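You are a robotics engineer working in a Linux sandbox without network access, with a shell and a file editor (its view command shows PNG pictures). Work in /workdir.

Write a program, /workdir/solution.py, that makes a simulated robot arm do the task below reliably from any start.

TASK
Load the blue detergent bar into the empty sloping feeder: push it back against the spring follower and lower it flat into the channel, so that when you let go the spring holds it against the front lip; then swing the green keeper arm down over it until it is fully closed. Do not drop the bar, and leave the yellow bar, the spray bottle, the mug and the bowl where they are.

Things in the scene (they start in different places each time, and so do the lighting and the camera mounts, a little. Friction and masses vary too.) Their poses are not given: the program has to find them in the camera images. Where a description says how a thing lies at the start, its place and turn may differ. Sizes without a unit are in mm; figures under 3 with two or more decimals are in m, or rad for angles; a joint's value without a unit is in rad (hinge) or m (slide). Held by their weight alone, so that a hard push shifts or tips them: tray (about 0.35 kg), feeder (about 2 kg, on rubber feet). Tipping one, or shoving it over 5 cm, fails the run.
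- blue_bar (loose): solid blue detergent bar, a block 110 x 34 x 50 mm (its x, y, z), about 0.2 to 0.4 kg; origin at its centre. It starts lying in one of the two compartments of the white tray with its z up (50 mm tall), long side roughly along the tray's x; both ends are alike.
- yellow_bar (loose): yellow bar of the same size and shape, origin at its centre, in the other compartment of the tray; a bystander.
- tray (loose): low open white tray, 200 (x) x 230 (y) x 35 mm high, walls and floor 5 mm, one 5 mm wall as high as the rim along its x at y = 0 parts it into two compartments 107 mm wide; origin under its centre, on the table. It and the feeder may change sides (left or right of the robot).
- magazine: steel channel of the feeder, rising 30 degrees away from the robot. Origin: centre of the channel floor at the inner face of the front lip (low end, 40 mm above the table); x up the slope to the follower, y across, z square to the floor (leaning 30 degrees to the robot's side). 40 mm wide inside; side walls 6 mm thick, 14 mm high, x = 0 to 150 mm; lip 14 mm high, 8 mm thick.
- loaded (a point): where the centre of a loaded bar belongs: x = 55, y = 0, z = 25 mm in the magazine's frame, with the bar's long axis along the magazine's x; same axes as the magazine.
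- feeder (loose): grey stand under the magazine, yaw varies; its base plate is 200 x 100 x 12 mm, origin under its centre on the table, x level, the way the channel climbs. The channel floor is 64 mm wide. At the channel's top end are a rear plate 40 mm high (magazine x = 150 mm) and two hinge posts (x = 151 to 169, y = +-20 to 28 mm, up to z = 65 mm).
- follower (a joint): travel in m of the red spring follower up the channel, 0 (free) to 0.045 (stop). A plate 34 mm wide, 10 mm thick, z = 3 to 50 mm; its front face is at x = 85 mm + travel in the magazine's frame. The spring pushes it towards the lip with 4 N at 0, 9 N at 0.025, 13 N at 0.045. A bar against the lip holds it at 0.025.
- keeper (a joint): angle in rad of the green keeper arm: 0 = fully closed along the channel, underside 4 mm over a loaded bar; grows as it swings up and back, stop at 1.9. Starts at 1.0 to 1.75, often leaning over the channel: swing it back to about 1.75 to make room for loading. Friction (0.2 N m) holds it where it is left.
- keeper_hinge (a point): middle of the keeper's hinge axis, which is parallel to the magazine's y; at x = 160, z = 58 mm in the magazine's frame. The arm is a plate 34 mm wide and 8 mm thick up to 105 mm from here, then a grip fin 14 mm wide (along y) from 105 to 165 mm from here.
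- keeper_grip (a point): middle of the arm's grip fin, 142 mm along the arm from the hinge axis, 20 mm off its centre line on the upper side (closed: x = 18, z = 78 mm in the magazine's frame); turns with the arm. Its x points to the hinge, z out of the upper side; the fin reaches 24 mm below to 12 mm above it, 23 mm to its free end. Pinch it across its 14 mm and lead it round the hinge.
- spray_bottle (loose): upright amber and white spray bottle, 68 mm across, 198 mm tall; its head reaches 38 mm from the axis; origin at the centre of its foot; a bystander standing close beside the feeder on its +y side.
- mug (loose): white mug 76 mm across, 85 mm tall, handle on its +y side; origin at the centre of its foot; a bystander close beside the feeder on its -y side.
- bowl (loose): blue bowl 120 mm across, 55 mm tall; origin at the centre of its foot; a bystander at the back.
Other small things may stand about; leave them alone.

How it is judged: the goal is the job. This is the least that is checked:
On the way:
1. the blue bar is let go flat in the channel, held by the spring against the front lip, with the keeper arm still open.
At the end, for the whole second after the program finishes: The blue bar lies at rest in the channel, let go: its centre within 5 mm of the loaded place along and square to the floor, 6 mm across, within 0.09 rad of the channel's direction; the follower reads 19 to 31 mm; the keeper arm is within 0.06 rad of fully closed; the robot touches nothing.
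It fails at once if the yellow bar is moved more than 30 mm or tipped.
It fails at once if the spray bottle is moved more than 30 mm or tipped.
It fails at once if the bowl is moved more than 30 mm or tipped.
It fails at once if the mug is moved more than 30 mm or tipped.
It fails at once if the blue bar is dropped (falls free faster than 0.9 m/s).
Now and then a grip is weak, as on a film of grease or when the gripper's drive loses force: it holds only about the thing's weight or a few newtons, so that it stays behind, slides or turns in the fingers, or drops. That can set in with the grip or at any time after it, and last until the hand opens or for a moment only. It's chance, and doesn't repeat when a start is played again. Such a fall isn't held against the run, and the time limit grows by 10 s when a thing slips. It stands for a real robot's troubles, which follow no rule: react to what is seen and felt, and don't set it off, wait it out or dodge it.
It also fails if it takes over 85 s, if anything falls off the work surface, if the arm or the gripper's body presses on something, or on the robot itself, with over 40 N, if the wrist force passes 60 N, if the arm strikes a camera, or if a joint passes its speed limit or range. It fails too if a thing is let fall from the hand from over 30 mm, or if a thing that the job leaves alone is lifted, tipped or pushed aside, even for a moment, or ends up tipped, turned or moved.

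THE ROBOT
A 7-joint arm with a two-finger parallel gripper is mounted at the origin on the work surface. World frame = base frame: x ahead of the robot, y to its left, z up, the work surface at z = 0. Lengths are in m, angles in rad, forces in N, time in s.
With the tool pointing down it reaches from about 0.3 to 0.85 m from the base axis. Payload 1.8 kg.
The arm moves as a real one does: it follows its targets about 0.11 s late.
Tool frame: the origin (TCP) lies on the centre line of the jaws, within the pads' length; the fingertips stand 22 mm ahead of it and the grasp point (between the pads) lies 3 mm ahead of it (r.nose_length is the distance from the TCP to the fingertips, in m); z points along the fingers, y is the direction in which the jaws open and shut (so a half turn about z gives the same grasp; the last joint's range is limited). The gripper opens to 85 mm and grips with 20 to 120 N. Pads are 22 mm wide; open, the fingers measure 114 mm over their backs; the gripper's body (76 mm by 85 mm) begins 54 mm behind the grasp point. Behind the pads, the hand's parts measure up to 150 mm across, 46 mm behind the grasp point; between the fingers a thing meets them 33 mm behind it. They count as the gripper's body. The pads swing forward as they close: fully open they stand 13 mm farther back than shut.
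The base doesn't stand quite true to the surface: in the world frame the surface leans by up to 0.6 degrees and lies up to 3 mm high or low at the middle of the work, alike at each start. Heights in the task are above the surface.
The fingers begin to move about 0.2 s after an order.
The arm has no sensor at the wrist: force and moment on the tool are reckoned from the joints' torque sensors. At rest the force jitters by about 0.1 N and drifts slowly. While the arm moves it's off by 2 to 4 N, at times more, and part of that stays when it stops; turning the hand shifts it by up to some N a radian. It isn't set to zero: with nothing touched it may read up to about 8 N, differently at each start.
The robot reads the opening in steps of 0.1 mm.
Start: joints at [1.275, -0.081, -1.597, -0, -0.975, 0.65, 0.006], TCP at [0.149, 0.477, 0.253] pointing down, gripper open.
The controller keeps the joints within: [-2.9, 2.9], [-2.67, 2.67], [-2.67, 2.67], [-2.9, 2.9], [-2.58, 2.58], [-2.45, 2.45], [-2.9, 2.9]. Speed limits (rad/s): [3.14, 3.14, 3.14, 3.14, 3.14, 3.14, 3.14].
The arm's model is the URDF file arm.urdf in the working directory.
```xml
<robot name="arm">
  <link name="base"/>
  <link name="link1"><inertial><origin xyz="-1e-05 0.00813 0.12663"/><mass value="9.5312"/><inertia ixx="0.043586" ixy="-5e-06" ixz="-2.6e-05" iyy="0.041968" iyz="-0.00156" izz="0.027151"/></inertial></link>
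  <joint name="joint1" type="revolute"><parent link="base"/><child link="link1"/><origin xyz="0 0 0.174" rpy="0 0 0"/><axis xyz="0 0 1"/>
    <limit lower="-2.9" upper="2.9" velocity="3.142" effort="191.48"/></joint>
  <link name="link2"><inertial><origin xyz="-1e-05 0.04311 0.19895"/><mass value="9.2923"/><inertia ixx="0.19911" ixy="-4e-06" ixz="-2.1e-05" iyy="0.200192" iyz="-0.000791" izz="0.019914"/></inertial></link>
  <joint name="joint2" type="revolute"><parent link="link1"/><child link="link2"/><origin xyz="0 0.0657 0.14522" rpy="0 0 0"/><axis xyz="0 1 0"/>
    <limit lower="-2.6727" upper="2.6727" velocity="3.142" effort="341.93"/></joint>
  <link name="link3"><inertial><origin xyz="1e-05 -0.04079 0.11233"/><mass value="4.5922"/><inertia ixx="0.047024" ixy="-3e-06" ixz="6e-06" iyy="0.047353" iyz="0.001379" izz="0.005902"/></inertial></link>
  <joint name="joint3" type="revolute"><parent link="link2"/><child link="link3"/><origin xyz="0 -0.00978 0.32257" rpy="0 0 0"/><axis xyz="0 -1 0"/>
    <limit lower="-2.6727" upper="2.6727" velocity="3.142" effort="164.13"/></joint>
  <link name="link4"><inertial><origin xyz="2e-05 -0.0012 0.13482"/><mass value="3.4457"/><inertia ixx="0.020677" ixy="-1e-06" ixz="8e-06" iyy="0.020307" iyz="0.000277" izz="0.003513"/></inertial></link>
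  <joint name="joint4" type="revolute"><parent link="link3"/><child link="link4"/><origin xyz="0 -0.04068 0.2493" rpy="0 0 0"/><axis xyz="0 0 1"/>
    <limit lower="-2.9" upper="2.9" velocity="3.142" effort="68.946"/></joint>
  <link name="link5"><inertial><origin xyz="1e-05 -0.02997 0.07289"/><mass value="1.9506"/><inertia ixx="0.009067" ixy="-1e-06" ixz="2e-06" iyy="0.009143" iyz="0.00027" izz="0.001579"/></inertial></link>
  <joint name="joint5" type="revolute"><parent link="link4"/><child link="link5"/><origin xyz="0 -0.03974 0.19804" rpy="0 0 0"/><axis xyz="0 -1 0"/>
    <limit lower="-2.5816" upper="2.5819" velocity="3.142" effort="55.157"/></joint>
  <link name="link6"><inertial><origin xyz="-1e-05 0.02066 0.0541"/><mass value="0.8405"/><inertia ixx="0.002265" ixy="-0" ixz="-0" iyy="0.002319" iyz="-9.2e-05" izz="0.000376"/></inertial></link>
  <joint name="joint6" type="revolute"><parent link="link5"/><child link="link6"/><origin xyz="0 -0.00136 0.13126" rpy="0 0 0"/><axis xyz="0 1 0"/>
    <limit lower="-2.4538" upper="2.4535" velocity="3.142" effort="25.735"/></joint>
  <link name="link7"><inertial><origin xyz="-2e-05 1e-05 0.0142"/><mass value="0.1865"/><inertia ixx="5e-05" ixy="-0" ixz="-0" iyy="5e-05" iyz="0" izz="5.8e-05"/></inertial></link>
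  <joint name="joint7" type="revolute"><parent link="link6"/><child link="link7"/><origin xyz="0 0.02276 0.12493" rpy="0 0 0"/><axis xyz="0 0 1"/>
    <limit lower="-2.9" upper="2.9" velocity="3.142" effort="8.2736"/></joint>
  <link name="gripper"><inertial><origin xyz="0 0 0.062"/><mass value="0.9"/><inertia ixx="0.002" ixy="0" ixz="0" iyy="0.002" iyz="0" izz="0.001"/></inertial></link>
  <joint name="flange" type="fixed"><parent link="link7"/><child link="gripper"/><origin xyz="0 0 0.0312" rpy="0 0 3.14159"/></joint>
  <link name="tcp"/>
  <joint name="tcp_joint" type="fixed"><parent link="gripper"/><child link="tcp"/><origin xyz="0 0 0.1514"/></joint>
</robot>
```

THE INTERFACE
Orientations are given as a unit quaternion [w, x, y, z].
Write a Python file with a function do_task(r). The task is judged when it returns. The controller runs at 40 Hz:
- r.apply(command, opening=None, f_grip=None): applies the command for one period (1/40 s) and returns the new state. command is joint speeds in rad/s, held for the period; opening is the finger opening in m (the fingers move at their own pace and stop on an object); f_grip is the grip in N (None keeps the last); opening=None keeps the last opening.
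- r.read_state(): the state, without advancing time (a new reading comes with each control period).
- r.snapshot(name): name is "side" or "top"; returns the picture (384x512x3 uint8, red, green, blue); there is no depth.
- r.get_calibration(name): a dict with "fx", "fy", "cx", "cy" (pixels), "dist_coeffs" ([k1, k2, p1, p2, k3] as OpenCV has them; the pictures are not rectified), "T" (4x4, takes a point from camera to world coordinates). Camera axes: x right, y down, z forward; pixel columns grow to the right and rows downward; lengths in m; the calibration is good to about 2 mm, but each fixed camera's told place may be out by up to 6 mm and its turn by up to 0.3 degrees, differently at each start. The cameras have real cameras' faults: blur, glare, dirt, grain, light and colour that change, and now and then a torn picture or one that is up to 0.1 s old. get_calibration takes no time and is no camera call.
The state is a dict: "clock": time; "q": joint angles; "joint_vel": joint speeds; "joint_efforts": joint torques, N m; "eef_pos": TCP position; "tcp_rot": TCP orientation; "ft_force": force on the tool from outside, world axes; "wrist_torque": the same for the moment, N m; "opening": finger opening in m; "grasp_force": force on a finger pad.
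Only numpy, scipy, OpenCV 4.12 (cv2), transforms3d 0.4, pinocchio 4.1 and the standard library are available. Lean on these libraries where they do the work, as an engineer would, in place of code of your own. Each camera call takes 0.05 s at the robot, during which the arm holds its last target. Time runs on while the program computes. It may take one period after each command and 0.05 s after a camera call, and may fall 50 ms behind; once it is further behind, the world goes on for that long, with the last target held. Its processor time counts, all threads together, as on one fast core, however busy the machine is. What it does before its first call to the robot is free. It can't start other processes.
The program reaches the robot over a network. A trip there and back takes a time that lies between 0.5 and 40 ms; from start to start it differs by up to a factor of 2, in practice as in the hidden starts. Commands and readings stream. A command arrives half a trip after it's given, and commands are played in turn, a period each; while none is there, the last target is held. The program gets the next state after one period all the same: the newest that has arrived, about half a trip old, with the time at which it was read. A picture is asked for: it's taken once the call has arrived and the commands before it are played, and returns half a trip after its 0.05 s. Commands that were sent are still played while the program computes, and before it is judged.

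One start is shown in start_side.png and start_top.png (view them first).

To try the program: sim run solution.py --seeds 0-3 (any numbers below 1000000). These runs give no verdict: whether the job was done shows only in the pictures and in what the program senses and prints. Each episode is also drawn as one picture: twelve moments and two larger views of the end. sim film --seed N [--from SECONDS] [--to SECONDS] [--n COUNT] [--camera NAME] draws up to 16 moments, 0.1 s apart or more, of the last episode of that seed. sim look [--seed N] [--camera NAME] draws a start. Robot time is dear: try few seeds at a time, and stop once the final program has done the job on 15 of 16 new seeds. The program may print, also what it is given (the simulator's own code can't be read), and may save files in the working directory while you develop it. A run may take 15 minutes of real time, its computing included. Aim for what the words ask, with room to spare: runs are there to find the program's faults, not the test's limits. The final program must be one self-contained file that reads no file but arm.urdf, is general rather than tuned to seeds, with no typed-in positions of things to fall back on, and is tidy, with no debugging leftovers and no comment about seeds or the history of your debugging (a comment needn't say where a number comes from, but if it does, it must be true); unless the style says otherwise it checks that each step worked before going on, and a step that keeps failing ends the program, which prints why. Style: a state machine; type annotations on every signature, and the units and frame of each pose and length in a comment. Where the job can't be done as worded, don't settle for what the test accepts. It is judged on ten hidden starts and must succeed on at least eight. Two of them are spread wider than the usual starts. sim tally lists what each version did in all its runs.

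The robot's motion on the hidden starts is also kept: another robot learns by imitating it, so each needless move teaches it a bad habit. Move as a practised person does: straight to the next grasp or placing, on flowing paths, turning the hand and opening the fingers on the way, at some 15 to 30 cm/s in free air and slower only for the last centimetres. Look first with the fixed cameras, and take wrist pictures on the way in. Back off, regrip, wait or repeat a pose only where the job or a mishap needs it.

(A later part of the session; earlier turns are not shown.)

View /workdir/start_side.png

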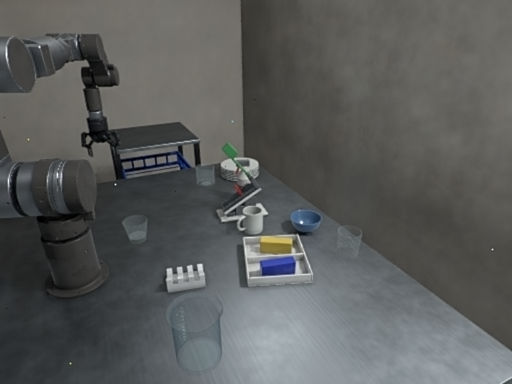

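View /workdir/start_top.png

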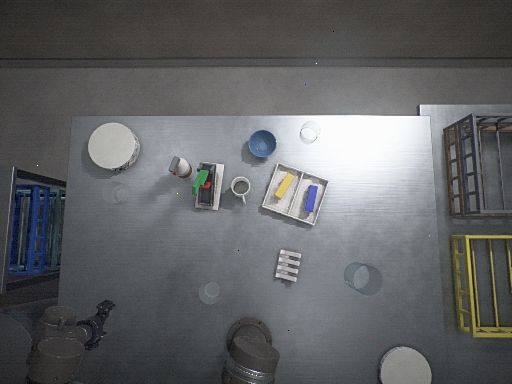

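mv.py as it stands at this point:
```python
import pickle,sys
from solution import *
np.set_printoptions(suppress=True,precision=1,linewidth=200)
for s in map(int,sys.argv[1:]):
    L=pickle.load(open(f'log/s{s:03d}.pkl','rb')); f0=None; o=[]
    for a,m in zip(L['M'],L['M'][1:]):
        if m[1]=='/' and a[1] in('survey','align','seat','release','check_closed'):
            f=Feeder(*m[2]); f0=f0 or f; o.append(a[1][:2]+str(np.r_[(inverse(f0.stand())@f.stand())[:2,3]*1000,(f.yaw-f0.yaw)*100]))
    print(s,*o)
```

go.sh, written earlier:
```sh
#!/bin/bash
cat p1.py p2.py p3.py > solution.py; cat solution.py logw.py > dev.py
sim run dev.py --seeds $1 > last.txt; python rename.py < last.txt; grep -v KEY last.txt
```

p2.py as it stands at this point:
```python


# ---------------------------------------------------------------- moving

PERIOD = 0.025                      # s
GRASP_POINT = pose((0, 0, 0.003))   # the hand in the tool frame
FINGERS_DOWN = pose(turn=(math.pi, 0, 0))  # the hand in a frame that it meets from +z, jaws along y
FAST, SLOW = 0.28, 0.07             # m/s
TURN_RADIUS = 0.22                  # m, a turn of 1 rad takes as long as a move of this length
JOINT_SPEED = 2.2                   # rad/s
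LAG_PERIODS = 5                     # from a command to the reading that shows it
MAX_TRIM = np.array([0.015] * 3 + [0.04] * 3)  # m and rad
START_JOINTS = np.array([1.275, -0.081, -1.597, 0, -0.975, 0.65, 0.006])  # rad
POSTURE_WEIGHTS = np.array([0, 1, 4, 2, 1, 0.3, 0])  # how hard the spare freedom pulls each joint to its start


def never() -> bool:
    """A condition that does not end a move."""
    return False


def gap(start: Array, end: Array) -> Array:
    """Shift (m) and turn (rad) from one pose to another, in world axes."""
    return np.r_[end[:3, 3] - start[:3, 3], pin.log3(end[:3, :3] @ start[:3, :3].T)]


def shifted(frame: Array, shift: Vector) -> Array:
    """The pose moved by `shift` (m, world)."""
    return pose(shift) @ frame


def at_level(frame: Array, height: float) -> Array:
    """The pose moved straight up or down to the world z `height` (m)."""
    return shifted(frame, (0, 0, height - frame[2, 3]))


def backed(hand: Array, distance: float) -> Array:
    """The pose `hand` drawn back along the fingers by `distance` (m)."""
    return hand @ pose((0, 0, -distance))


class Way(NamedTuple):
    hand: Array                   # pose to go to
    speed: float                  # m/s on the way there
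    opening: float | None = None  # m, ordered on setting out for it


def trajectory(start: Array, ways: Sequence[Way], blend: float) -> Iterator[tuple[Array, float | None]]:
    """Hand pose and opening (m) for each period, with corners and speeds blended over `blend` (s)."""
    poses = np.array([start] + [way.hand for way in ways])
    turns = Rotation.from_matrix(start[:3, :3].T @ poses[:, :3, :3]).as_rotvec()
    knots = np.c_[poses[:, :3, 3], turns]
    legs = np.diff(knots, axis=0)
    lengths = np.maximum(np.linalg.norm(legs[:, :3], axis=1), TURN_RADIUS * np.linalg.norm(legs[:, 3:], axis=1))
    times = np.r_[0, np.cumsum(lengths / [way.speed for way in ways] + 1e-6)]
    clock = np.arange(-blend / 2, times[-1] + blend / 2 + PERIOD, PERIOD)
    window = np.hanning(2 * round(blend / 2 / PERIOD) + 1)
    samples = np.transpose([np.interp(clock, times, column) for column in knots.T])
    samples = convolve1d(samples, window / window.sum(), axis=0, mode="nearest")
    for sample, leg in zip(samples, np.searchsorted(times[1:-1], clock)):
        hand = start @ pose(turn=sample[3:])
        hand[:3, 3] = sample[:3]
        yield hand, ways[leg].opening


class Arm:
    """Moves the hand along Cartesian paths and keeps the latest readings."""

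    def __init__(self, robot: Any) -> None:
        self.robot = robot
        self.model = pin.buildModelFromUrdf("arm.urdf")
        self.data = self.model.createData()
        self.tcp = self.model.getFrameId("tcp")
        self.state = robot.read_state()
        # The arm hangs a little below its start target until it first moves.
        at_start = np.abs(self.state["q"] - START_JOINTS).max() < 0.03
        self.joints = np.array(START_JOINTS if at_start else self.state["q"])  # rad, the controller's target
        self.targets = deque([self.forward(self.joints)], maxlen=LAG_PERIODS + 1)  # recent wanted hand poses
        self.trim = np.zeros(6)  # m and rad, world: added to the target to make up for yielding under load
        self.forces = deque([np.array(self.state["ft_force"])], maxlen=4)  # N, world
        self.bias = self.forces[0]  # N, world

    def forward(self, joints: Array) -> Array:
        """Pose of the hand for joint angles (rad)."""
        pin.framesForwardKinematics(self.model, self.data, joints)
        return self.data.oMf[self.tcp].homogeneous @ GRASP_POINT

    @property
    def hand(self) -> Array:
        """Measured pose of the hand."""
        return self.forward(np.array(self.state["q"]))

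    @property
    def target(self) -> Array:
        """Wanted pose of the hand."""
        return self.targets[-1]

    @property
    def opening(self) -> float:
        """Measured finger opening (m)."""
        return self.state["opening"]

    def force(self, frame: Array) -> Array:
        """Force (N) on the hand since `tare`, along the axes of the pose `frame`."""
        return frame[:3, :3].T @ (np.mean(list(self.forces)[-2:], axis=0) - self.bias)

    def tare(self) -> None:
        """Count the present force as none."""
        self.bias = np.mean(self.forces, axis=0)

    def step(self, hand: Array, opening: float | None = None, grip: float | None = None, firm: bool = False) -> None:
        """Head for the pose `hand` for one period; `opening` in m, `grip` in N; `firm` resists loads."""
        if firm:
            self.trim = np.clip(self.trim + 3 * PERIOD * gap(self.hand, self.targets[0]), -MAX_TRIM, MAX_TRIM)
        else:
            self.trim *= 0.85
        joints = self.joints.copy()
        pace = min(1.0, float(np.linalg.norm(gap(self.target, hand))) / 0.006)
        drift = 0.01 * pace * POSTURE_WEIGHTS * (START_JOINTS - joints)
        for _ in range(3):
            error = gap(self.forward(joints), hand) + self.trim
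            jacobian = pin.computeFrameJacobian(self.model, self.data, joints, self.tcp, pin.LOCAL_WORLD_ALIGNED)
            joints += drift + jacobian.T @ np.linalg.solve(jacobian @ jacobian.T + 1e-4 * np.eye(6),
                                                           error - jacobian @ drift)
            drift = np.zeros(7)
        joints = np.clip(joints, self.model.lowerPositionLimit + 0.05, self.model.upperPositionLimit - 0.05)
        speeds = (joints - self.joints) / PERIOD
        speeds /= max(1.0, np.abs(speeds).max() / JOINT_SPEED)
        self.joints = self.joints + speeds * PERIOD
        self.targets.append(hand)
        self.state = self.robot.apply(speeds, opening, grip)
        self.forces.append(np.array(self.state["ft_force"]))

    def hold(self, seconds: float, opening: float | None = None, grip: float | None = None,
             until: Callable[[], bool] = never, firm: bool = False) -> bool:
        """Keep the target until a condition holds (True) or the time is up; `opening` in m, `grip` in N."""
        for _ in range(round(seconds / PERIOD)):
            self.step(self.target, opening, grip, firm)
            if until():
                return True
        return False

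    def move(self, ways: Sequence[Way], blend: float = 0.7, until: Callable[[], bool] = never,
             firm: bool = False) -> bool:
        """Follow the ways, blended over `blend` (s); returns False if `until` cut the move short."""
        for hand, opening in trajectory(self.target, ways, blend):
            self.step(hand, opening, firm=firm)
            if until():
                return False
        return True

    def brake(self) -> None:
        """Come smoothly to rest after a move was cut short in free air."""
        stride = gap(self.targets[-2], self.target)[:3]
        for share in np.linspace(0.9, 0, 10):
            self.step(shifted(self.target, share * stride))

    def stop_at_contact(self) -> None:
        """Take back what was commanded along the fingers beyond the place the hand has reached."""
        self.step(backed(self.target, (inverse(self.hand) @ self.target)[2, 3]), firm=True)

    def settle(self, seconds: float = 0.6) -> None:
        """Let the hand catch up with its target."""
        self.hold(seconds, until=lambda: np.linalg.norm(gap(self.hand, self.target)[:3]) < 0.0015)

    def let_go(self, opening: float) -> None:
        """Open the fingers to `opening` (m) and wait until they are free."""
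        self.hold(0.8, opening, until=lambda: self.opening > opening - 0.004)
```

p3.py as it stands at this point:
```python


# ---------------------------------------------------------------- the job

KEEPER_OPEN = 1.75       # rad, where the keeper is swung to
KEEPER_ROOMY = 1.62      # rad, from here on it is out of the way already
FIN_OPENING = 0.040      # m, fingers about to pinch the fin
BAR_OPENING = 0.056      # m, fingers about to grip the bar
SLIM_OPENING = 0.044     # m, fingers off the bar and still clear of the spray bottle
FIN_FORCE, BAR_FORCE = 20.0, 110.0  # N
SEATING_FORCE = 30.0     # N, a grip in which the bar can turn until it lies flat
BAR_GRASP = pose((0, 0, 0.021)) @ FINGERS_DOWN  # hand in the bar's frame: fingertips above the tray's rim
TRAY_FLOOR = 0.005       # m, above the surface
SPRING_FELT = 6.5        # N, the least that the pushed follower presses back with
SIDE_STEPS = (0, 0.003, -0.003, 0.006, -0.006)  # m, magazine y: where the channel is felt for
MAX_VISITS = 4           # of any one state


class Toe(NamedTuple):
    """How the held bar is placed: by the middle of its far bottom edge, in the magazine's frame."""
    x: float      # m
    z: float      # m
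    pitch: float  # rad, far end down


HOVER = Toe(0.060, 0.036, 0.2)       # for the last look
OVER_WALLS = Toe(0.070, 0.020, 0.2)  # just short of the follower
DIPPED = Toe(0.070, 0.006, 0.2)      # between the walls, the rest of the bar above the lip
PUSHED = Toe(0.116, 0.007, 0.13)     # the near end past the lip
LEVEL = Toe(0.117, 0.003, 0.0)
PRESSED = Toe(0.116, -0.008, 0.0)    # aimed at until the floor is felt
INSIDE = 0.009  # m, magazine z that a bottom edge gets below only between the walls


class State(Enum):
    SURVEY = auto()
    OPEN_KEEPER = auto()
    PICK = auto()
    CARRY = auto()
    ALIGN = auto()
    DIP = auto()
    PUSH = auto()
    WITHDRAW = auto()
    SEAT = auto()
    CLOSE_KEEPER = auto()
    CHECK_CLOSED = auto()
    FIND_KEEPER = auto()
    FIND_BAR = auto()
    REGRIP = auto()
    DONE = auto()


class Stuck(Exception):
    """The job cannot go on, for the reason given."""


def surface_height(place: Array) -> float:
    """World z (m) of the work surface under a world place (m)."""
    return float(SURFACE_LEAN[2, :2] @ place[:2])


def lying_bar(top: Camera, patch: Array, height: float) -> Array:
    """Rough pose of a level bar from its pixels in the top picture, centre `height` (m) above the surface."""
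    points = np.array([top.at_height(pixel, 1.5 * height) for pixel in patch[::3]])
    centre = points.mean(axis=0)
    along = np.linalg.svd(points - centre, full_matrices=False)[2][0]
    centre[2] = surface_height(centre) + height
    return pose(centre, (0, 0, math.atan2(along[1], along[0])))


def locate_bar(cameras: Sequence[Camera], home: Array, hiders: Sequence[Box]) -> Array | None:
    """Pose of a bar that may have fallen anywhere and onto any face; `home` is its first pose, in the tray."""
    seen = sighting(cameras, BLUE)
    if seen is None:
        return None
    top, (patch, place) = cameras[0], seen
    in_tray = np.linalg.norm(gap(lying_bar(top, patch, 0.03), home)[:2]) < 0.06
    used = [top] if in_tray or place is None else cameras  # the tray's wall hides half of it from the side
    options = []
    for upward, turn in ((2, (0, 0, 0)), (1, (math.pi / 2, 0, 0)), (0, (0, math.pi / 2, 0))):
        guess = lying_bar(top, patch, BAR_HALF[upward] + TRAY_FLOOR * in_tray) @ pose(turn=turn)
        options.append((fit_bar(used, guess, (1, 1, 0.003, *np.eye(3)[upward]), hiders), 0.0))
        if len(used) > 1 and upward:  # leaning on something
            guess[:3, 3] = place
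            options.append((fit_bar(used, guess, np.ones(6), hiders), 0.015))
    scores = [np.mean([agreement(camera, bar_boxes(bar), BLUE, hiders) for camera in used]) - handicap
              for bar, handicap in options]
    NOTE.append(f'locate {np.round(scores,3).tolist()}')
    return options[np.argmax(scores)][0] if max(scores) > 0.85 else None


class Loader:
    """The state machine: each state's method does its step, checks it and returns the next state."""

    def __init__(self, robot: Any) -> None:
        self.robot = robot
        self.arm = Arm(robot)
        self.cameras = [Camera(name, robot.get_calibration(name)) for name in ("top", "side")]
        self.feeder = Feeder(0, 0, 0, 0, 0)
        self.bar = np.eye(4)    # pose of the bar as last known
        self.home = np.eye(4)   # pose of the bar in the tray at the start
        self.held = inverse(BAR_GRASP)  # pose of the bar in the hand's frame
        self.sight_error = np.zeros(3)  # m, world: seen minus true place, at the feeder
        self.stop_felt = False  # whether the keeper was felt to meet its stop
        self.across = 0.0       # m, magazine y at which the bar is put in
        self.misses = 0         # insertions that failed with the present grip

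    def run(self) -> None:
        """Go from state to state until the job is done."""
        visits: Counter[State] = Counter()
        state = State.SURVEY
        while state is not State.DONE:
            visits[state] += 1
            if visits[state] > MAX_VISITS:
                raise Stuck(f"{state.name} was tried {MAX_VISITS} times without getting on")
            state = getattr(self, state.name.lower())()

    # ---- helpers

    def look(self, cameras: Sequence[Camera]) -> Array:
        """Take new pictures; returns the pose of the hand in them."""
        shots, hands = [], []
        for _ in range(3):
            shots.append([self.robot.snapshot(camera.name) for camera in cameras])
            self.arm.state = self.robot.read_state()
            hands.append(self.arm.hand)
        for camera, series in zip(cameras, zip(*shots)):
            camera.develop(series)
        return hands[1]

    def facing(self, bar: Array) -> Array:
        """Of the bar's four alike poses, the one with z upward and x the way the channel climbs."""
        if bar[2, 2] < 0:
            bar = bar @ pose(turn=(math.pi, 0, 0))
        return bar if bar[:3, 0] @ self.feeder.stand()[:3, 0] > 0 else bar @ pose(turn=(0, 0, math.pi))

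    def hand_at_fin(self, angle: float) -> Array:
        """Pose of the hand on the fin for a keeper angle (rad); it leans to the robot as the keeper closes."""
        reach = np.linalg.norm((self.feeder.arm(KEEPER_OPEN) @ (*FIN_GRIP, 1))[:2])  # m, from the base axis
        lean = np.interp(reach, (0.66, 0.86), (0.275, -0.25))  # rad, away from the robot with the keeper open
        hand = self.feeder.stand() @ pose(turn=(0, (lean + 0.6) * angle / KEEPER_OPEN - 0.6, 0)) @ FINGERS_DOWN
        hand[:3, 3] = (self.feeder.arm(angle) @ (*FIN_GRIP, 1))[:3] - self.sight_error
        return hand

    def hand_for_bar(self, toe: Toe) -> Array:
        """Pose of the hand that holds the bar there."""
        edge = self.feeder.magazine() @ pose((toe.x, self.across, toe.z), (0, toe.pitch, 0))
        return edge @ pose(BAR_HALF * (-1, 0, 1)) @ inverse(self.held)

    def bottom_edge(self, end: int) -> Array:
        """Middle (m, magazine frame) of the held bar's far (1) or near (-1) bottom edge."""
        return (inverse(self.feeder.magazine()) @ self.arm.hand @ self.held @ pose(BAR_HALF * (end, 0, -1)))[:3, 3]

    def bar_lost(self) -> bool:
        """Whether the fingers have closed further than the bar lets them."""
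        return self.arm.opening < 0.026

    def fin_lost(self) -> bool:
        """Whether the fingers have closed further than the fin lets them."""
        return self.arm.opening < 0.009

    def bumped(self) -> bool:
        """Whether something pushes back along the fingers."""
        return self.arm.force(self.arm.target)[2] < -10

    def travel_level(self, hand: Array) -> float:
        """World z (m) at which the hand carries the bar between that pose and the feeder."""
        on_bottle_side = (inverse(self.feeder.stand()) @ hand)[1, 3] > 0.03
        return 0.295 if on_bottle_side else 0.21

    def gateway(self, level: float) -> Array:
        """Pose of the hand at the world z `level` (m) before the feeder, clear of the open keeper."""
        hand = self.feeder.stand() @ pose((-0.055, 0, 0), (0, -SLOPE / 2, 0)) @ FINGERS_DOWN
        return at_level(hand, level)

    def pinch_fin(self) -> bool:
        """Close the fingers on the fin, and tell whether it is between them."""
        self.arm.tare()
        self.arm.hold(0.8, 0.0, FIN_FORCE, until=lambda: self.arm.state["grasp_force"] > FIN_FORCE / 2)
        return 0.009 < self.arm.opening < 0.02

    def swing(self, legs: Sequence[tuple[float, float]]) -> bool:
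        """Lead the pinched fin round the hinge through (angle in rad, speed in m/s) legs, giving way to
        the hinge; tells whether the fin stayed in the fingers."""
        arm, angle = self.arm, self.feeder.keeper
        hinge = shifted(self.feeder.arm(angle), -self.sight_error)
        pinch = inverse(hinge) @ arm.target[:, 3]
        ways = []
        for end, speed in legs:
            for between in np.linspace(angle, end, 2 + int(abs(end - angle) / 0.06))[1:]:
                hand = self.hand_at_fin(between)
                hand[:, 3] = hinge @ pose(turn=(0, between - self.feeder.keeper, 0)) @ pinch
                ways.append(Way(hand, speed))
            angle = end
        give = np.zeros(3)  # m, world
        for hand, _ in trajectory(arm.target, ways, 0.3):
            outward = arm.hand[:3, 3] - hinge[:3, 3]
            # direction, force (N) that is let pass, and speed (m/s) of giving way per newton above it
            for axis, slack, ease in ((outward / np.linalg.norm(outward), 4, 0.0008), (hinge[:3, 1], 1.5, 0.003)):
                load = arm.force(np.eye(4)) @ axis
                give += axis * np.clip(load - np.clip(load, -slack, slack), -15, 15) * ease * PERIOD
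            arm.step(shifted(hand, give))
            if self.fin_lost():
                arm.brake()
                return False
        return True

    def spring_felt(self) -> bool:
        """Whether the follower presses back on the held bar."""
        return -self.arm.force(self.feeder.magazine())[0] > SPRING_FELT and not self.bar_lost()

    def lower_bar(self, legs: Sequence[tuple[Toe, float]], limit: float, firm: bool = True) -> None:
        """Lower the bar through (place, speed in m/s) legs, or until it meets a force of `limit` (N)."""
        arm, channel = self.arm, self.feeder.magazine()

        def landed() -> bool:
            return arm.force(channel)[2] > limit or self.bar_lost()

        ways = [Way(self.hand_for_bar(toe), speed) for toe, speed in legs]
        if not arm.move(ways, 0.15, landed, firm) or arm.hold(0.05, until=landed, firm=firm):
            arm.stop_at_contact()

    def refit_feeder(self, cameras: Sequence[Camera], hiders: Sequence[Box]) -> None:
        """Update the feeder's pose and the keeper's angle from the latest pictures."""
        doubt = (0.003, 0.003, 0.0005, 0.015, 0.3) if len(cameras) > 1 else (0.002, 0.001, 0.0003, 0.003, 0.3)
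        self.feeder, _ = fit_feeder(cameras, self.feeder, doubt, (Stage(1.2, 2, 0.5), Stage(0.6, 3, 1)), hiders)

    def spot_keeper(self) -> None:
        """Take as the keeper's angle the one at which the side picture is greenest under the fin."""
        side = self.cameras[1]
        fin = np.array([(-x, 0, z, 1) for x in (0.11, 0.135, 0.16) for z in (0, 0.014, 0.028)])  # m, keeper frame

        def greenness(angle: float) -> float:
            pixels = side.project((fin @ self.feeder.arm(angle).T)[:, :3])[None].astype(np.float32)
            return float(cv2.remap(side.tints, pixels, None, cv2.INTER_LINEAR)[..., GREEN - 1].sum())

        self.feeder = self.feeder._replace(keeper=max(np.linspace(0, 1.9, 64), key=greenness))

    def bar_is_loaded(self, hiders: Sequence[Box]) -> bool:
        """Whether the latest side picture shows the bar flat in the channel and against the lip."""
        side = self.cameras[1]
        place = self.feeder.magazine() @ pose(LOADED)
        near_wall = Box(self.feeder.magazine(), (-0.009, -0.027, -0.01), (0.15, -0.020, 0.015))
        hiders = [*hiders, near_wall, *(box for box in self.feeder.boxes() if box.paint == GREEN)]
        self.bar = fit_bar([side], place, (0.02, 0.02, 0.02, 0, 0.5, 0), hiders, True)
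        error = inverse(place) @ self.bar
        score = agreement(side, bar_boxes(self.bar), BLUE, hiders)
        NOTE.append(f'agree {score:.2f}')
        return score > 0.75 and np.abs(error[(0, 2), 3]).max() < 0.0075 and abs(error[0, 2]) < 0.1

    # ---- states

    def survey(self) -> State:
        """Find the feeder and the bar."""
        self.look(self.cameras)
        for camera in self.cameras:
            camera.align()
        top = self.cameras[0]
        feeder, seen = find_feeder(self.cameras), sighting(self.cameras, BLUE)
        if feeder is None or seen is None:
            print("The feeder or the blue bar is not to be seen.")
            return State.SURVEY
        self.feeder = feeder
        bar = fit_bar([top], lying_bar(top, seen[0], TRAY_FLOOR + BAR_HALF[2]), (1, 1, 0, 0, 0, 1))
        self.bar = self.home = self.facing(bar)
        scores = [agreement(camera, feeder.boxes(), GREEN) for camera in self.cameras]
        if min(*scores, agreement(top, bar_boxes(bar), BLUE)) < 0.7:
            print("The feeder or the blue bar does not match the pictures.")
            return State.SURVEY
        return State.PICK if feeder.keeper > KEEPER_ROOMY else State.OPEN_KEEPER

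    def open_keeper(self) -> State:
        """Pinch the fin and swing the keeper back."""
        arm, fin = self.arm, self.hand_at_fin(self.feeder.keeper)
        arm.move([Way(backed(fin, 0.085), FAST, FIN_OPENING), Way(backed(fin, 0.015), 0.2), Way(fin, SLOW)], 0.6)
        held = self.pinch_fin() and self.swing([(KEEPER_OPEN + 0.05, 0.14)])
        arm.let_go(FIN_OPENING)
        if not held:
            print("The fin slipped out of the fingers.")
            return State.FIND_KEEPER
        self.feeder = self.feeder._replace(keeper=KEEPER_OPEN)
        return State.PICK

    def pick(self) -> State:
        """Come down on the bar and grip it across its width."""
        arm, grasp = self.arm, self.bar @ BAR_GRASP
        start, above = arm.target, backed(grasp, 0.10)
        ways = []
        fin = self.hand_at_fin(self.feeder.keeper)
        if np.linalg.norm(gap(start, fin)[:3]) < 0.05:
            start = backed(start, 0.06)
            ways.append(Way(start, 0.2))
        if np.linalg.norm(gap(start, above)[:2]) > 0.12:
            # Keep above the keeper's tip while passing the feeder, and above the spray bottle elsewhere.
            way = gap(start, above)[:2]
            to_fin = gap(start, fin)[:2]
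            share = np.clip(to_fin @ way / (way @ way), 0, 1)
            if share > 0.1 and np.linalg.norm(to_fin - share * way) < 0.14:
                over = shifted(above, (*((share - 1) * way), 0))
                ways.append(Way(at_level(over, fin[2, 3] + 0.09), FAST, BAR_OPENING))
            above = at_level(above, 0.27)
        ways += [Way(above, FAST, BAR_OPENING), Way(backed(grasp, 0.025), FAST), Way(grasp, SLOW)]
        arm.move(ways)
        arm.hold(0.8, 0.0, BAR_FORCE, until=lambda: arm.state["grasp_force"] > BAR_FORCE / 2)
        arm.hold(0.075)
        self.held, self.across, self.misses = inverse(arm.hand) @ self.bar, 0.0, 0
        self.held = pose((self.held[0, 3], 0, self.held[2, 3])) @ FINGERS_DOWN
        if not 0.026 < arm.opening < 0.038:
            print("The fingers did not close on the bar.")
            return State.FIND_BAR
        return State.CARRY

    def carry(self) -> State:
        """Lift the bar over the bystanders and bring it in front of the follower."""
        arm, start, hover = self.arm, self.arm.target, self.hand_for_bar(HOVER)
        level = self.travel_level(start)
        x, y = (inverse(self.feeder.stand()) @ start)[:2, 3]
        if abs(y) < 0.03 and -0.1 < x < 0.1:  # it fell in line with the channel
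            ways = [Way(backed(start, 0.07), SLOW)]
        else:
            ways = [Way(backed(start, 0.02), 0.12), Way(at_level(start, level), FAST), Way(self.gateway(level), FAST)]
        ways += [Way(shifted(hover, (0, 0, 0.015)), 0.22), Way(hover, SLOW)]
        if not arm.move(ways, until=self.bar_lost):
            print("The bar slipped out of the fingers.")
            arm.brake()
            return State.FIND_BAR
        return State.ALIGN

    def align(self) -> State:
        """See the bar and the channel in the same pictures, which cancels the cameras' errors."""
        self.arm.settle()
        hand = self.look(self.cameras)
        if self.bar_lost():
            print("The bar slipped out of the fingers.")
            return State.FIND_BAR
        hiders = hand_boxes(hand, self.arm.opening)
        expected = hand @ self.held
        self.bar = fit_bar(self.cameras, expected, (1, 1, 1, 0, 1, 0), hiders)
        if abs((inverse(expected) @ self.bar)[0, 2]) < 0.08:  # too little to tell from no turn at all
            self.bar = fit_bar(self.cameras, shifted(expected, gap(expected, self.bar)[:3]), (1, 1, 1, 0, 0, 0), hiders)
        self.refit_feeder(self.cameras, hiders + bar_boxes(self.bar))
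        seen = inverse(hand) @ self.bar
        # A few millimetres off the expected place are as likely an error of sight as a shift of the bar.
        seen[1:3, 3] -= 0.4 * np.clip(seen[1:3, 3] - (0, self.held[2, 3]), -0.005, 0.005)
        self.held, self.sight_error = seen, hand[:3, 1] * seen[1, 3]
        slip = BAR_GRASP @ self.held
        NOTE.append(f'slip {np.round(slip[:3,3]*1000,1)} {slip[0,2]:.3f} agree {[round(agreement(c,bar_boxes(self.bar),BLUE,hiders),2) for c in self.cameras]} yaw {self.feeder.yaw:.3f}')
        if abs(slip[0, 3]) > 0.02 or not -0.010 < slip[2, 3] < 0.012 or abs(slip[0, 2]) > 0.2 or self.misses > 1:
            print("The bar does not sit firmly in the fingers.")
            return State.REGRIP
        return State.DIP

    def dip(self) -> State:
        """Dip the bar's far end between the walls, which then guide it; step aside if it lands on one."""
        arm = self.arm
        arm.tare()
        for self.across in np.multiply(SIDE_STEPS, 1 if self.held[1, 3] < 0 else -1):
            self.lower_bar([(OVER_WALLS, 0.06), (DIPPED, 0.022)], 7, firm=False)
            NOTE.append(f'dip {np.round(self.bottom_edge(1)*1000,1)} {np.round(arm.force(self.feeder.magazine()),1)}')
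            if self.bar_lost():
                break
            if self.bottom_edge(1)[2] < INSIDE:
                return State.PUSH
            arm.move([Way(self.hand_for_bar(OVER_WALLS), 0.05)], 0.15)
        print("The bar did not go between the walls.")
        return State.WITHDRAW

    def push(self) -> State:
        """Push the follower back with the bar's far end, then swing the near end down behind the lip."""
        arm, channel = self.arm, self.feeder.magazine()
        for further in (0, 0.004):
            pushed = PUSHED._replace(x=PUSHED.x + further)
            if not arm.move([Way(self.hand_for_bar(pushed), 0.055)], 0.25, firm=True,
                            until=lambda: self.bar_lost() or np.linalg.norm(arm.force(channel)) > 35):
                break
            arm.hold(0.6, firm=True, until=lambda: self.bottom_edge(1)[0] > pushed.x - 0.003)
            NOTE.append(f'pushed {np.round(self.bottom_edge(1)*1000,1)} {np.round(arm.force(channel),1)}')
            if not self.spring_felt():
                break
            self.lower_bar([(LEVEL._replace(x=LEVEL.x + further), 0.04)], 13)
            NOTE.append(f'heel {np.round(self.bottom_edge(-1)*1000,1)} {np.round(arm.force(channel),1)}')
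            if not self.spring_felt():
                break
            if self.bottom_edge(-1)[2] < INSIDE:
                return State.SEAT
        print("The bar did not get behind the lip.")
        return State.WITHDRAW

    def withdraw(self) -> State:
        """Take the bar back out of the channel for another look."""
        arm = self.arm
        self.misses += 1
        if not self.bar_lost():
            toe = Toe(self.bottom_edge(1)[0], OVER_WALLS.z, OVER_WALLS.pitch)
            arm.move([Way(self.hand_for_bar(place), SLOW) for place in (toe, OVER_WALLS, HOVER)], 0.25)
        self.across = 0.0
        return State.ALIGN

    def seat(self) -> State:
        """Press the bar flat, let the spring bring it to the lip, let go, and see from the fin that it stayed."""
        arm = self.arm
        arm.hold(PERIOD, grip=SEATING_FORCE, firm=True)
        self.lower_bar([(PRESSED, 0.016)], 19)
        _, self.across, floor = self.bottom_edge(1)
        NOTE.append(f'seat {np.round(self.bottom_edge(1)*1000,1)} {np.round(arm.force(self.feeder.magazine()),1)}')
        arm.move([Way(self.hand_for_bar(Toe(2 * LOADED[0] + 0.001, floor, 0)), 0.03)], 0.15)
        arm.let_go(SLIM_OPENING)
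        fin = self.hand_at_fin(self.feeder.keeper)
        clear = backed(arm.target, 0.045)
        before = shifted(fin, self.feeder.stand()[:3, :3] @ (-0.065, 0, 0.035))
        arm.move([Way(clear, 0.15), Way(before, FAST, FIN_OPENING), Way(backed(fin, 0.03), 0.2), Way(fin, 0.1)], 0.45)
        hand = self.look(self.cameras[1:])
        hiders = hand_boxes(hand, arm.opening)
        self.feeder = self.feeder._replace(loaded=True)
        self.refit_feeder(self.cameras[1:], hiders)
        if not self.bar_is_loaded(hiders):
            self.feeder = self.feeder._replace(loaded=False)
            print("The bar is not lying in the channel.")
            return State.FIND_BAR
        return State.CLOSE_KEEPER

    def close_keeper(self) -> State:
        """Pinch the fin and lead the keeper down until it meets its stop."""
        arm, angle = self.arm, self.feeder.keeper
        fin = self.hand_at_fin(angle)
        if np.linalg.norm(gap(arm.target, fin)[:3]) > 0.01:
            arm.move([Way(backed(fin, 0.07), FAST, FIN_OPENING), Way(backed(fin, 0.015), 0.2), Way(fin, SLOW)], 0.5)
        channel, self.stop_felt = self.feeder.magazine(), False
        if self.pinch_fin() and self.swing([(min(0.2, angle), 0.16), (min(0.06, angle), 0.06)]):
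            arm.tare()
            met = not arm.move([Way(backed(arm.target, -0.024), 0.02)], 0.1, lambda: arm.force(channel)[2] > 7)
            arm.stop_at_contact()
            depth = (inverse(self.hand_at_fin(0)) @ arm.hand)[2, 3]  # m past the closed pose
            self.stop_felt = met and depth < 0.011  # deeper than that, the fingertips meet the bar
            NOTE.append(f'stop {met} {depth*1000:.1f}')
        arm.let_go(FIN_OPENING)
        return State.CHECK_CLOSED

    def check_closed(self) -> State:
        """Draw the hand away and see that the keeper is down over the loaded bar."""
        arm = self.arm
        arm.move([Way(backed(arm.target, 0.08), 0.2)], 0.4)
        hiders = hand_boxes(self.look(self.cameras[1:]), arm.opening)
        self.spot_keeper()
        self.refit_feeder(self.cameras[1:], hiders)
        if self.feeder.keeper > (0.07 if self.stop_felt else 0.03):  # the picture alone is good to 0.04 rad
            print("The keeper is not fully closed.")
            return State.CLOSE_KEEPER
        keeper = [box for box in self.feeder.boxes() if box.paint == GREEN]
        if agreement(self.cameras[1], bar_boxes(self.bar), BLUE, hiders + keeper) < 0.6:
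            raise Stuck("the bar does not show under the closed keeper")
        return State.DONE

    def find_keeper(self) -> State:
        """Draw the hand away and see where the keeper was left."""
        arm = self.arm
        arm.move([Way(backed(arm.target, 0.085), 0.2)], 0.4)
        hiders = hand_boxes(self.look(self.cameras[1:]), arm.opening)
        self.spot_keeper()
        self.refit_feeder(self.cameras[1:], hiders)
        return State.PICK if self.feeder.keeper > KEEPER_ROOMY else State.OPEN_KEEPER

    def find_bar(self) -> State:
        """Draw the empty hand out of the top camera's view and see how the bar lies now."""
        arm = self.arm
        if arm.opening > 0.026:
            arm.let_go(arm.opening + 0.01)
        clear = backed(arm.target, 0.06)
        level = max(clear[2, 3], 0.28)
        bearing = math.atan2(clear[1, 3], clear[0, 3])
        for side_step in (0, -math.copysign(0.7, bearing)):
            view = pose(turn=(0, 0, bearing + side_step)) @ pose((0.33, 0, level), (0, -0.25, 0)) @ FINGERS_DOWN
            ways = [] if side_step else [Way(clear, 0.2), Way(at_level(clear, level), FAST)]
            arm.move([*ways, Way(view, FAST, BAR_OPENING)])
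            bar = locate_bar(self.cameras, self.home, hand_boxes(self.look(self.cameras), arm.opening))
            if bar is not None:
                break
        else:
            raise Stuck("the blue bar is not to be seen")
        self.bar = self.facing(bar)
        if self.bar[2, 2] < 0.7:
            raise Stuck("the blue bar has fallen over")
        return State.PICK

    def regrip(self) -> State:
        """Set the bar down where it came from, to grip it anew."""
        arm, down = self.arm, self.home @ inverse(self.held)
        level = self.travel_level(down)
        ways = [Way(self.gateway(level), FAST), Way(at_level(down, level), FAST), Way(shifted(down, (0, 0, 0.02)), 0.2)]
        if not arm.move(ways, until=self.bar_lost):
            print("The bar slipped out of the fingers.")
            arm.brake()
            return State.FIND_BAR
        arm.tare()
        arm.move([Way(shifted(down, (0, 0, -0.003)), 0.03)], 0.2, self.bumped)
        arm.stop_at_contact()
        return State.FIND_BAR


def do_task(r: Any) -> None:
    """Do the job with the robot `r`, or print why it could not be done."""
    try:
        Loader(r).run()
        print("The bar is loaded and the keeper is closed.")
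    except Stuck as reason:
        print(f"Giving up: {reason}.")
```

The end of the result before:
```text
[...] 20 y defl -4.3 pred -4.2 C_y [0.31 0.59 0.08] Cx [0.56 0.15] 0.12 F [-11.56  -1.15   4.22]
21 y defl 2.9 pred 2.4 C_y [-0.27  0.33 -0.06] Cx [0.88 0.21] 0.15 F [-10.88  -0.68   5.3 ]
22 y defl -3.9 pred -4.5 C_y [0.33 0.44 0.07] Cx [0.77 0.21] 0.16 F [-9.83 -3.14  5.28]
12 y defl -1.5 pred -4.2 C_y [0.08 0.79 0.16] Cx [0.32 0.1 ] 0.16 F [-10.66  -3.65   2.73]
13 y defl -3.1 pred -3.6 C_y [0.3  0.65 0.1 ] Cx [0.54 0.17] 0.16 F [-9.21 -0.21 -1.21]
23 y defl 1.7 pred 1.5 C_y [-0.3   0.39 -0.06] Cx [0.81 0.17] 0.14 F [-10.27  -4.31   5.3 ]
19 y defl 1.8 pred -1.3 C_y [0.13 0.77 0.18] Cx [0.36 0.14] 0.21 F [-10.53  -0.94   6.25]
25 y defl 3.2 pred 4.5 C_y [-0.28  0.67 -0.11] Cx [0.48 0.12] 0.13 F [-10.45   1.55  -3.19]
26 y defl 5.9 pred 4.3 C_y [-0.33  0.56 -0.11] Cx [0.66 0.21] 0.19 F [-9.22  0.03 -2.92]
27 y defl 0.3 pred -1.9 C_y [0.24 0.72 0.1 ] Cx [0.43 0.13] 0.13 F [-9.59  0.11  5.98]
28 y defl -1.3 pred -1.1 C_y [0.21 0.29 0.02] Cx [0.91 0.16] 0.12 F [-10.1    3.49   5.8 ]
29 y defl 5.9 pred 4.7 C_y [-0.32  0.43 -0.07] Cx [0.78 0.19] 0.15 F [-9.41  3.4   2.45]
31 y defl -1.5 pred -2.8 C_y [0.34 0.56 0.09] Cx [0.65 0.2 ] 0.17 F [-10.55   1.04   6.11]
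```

```bash
cd /workdir; python - <<'E'
def sub(a,b,new):
    global s
    i=s.index(a); j=s.index(b,i); s=s[:i]+new+s[j:]
def rep(a,b):
    global s
    assert a in s,a; s=s.replace(a,b)
s=open('p2.py').read()
rep("        self.trim = np.zeros(6)  # m and rad, world: added to the target to make up for yielding under load\n",
"        # m and rad, world: what was added to each of them to make up for the arm's yielding under load\n        self.trims = deque([np.zeros(6)], maxlen=LAG_PERIODS + 1)\n")
sub("        if firm:\n","        joints = self.joints.copy()",'''        wanted = np.zeros(6)
        if firm:
            wanted = gap(self.hand, self.targets[0]) + self.trims[0]
            # Giving way to a force across the jaws is not made up for: that would store it up in friction.
            wanted[:3] += hand[:3, 1] * self.force(hand)[1] * SIDE_COMPLIANCE
        trim = 0.85 * self.trims[-1] + 0.15 * np.clip(wanted, -MAX_TRIM, MAX_TRIM)
''')
rep("+ self.trim\n","+ trim\n"); rep("        self.targets.append(hand)\n","        self.targets.append(hand)\n        self.trims.append(trim)\n")
rep("START_JOINTS = ","SIDE_COMPLIANCE = 0.00045           # m/N, typical for the hand across its jaws\nSTART_JOINTS = ")
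rep("""        self.step(backed(self.target, (inverse(self.hand) @ self.target)[2, 3]), firm=True)""","""        self.step(backed(self.target, (inverse(self.hand) @ self.target)[2, 3]))""")
open('p2.py','w').write(s)
s=open('p3.py').read()
sub("SEATING_FORCE =","BAR_GRASP","")
rep("BAR_GRASP = pose((0, 0, 0.021)) @ FINGERS_DOWN  # hand in the bar's frame: fingertips above the tray's rim","# The hand in the bar's frame: fingertips above the tray's rim, and leaning so as to lean less at the feeder.\nBAR_GRASP = pose((0, 0, 0.022), (0, 0.15, 0)) @ FINGERS_DOWN")
rep("(0, 0.003, -0.003, 0.006, -0.006)","(0, 0.003, -0.003)")
sub("HOVER = Toe","\n\nclass State",'''# The bar goes in near end first. That needs the least push on the spring, which is nearly enough to slide
# the feeder; once the near end is behind the lip, the feeder takes the spring's force itself.
HOVER = Toe(0.066, 0.052, -0.17)    # for the last look
ENTRY = Toe(0.078, 0.040, -0.17)    # just short of the follower, the near end higher than the lip
PUSHED = Toe(0.112, 0.040, -0.17)   # the near end just past the lip
HOOKED = Toe(0.117, 0.032, -0.245)  # the near end down behind the lip
LEVEL = Toe(0.114, 0.005, 0.0)
PRESSED = Toe(0.114, -0.010, 0.0)   # aimed at until the floor is felt
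''')
rep("    DIP = auto()\n    PUSH = auto()\n    WITHDRAW = auto()\n    SEAT = auto()\n","    HOOK = auto()\n    SEAT = auto()\n    WITHDRAW = auto()\n    RELEASE = auto()\n")
rep("State.DIP","State.HOOK")
sub("    def spring_felt","    def refit_feeder",'''    def lower_bar(self, legs: Sequence[tuple[Toe, float]], limit: float, firm: bool) -> tuple[bool, float]:
        """Lead the bar through (place, speed in m/s) legs, or until it lands with a force of `limit` (N).

        Returns whether it landed, and the most (N) that the follower pressed back with.
        """
        arm, channel, spring = self.arm, self.feeder.magazine(), 0.0

        def stopped() -> bool:
            nonlocal spring
            back, _, up = arm.force(channel) * (-1, 1, 1)
            spring = max(spring, back)
            return up > limit or back > 30 or self.bar_lost()

        ways = [Way(self.hand_for_bar(toe), speed) for toe, speed in legs]
        landed = not arm.move(ways, 0.2, stopped, firm)
        if landed:
            arm.stop_at_contact()
        return landed, spring

''')
sub("        self.held, self.across, self.misses =","        if not 0.026","        self.held, self.misses = inverse(BAR_GRASP), 0\n")
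rep("ways = [Way(backed(start, 0.02), 0.12)","ways = [Way(shifted(start, (0, 0, 0.02)), 0.12)")
rep("        arm, grasp = self.arm, self.bar @ BAR_GRASP\n","        arm, grasp, self.across = self.arm, self.bar @ BAR_GRASP, 0.0\n")
sub("    def dip(","        fin = self.hand_at_fin(self.feeder.keeper)\n        clear",'''    def hook(self) -> State:
        """Push the follower back with the bar's far end and bring the near end down behind the lip."""
        arm = self.arm
        arm.tare()
        legs = [(ENTRY, 0.07), (PUSHED, 0.05), (HOOKED, 0.022)]
        for self.across in np.multiply(SIDE_STEPS, 1 if self.held[1, 3] < 0 else -1):
            landed, spring = self.lower_bar(legs, 13, firm=True)
            NOTE.append(f'hook {landed} {spring:.1f} {np.round(self.bottom_edge(-1)*1000,1)} {np.round(arm.force(self.feeder.magazine()),1)}')
            if spring < SPRING_FELT or self.bar_lost():
                print("The bar is not held against the spring.")
                return State.WITHDRAW
            if not landed or self.bottom_edge(-1)[2] < 0.007:
                return State.SEAT
            print("The bar's near end came down on a wall or the lip.")
            arm.move([Way(backed(arm.target, 0.005), 0.04)], 0.1, firm=True)
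            legs = [(PUSHED._replace(x=HOOKED.x), 0.03), (HOOKED._replace(x=HOOKED.x + 0.003), 0.022)]
        return State.WITHDRAW

    def seat(self) -> State:
        """Swing the far end down and press the bar onto the floor, while the spring holds it to the lip."""
        landed, _ = self.lower_bar([(LEVEL, 0.06), (PRESSED, 0.017)], 18, firm=False)
        NOTE.append(f'seat {landed} {np.round(self.bottom_edge(-1)*1000,1)} {self.bottom_edge(1)[2]*1000:.1f} {np.round(self.arm.force(self.feeder.magazine()),1)}')
        if landed and not self.bar_lost() and max(self.bottom_edge(end)[2] for end in (1, -1)) < 0.004:
            return State.RELEASE
        return State.RELEASE if self.see_bar_loaded() else State.WITHDRAW

    def withdraw(self) -> State:
        """Take the bar back out of the channel for another look."""
        self.misses += 1
        if not self.bar_lost():
            raised = PUSHED._replace(x=self.bottom_edge(1)[0])
            self.arm.move([Way(self.hand_for_bar(toe), SLOW) for toe in (raised, ENTRY, HOVER)], 0.25, firm=True)
        self.across = 0.0
        return State.ALIGN

    def release(self) -> State:
        """Let go, go up to the fin, and see that the spring holds the bar."""
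        arm = self.arm
        arm.let_go(SLIM_OPENING)
''')
sub("        hand = self.look(self.cameras[1:])\n        hiders = hand_boxes(hand, arm.opening)\n        self.feeder","            return State.FIND_BAR",'''        if not self.see_bar_loaded():
''')
sub("    def bar_is_loaded","    # ---- states",'''    def see_bar_loaded(self) -> bool:
        """Whether a new side picture shows the bar flat in the channel and against the lip."""
        side = self.cameras[1]
        hiders = hand_boxes(self.look([side]), self.arm.opening)
        self.feeder = self.feeder._replace(loaded=True)
        self.refit_feeder([side], hiders)
        channel = self.feeder.magazine()
        hiders.append(Box(channel, (-0.009, -0.027, -0.01), (0.15, -0.020, 0.015)))  # the near wall
        self.bar = fit_bar([side], channel @ pose(LOADED), (0.02, 0.02, 0.02, 0, 0.5, 0), hiders, True)
        error = inverse(channel @ pose(LOADED)) @ self.bar
        score = agreement(side, bar_boxes(self.bar), BLUE, hiders)
        NOTE.append(f'agree {score:.2f} {np.round(error[:3,3]*1000,1)} {error[0,2]:.3f}')
        loaded = score > 0.75 and np.abs(error[:3, 3]).max() < 0.008 and abs(error[0, 2]) < 0.1
        self.feeder = self.feeder._replace(loaded=loaded)
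        if not loaded:
            print("The bar is not lying in the channel.")
        return loaded

''')
open('p3.py','w').write(s)
E
cat > brief.sh <<'E'
grep -v -e 'pick>CARRY' -e 'carry>ALIGN' -e drawn -e printed -e 'open_keeper>PICK' -e KEY -e 'The bar is loaded' -e 'survey>[OP]' last.txt | sed -e 's/peaks (forces.*limit)://' -e '/find_bar>/!s/bar \[[^]]*\] \[[^]]*\]//' -e 's/  */ /g'
E
./go.sh 12,13,23,25,30,20 >/dev/null; bash brief.sh; python mv.py 12 13 23 25 30 20
```

```text
seed 12: ran (28.23 s, 0.8 s of it while the program computed)
 {'wrist_N': 25.7, 'joint_speed': 0.34}
 15.5 align>HOOK k=1.75 slip [ 4.5 -1.2 1. ] -0.000 agree [1.0, 0.98] yaw -0.225
 17.4 hook>SEAT k=1.75 hook False 11.9 [10.2 3.7 7.4] [-11.5 -0.6 5.6]
 18.8 seat>RELEASE k=1.75 seat True [1.5 0.3 1.2] 1.1 [-9.7 1.2 21.6]
 21.7 release>CLOSE_KEEPER k=1.75 agree 0.97 [-0.1 0. 4.3] -0.010
 25.7 close_keeper>CHECK_CLOSED k=1.75 stop True 2.9
 26.9 check_closed>DONE k=0.03 
seed 13: ran (23.39 s, 0.82 s of it while the program computed)
 {'wrist_N': 31.38, 'joint_speed': 0.45}
 11.0 align>HOOK k=1.72 slip [1.8 0.1 1.4] 0.000 agree [0.97, 0.85] yaw -0.179
 13.0 hook>SEAT k=1.72 hook False 12.1 [10. 0.4 5.6] [-10.4 -0.8 7.1]
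 14.2 seat>RELEASE k=1.72 seat True [ 1.5 -1.1 4. ] 3.5 [-9.9 -1.5 22.9]
 17.1 release>CLOSE_KEEPER k=1.70 agree 0.95 [ 0.5 -0. 0.4] -0.032
 20.9 close_keeper>CHECK_CLOSED k=1.70 stop True 0.0
 22.1 check_closed>DONE k=0.02 
seed 23: ran (30.44 s, 1.14 s of it while the program computed)
 {'wrist_N': 28.91, 'joint_speed': 0.48}
 17.9 align>HOOK k=1.76 slip [-4.9 -0.4 -0.2] -0.000 agree [0.97, 0.99] yaw -0.273
 19.8 hook>SEAT k=1.76 hook False 11.4 [11.2 -0.6 6.2] [-10.4 -0.2 6.8]
 21.2 seat>RELEASE k=1.76 seat True [-0.6 1.8 1.5] 0.2 [-6.9 0.2 21.9]
 24.1 release>CLOSE_KEEPER k=1.74 agree 0.98 [ 0.5 0. -1.2] -0.012
 28.0 close_keeper>CHECK_CLOSED k=1.74 stop True 3.1
 29.1 check_closed>DONE k=0.01 
seed 25: ran (29.66 s, 1.27 s of it while the program computed)
 {'wrist_N': 28.68, 'joint_speed': 0.4}
 17.2 align>HOOK k=1.74 slip [ 0. -0.7 -1.4] -0.000 agree [0.95, 0.99] yaw -0.097
 19.1 hook>SEAT k=1.74 hook False 11.2 [10.2 -1.8 5.9] [-9.6 -1.2 6.3]
 20.4 seat>RELEASE k=1.74 seat True [0.7 1.6 2.5] 1.8 [-8.7 -0. 22.2]
 23.3 release>CLOSE_KEEPER k=1.74 agree 0.98 [ 0.7 -0. -0.1] -0.011
 27.1 close_keeper>CHECK_CLOSED k=1.74 stop True 4.6
 28.4 check_closed>DONE k=0.00 
seed 30: ran (29.12 s, 1.32 s of it while the program computed)
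 {'wrist_N': 25.15, 'joint_speed': 0.38}
 16.8 align>HOOK k=1.74 slip [ 3.3 1.1 -0.6] 0.000 agree [0.96, 0.99] yaw 0.074
 18.7 hook>SEAT k=1.74 hook False 11.6 [ 9.6 -1.3 5.9] [-11.1 -0.7 4.3]
 20.0 seat>RELEASE k=1.74 seat True [ 4.4 -0.2 3.2] 3.2 [-8. -0.6 20.9]
 22.9 release>CLOSE_KEEPER k=1.74 agree 1.00 [0.8 0. 2.3] 0.026
 26.6 close_keeper>CHECK_CLOSED k=1.74 stop True 0.8
 27.8 check_closed>DONE k=0.02 
seed 20: ran (31.24 s, 0.93 s of it while the program computed)
 {'wrist_N': 33.0, 'joint_speed': 0.41}
 The bar slipped out of the fingers.
 7.3 carry>FIND_BAR k=1.69 
 10.3 find_bar>PICK k=1.69 bar [ 139.4 -455.2 -94.5] [ 4.6 29.7 15.4] locate [0.954, 0.873, 0.649]
 18.3 align>HOOK k=1.69 slip [-0.1 0.8 1. ] 0.000 agree [0.98, 0.98] yaw 0.030
 20.2 hook>SEAT k=1.69 hook False 11.0 [11.3 1.6 6.1] [-9.9 0. 5.6]
 21.9 seat>RELEASE k=1.69 seat True [ 4.4 -0.2 -1.4] -1.6 [-2.5 1.3 23.6]
 24.7 release>CLOSE_KEEPER k=1.68 agree 1.00 [ 0.4 -0. -0.4] 0.009
 28.8 close_keeper>CHECK_CLOSED k=1.68 stop True 9.0
 29.9 check_closed>DONE k=0.02 
6 run
12 su[0. 0. 0.] al[-0.5  0.1  0.3] se[-0.5  0.1  0.3] re[0.4 1.6 0.2] ch[0.3 1.  0.1]
13 su[ 0. -0.  0.] al[ 0.1  1.2 -1.7] se[ 0.1  1.2 -1.7] re[ 0.4  1.5 -1.8] ch[ 0.7  2.1 -1.6]
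23 su[0. 0. 0.] al[-0.  -0.4  0.9] se[-0.  -0.4  0.9] re[-0.1 -1.3  1.2] ch[-0.  -0.9  0.7]
25 su[ 0. -0.  0.] al[-0.  -0.3  0. ] se[-0.  -0.3  0. ] re[ 0.  -0.8  0.1] ch[ 0.2 -0.3 -0.4]
30 su[0. 0. 0.] al[-0.2 -1.   0.6] se[-0.2 -1.   0.6] re[ 0.6 -0.7  0.8] ch[ 0.2 -0.3  0.4]
20 su[0. 0. 0.] al[0.  0.  0.3] se[0.  0.  0.3] re[3.5 0.3 0.5] ch[4.7 0.  0.7]
```

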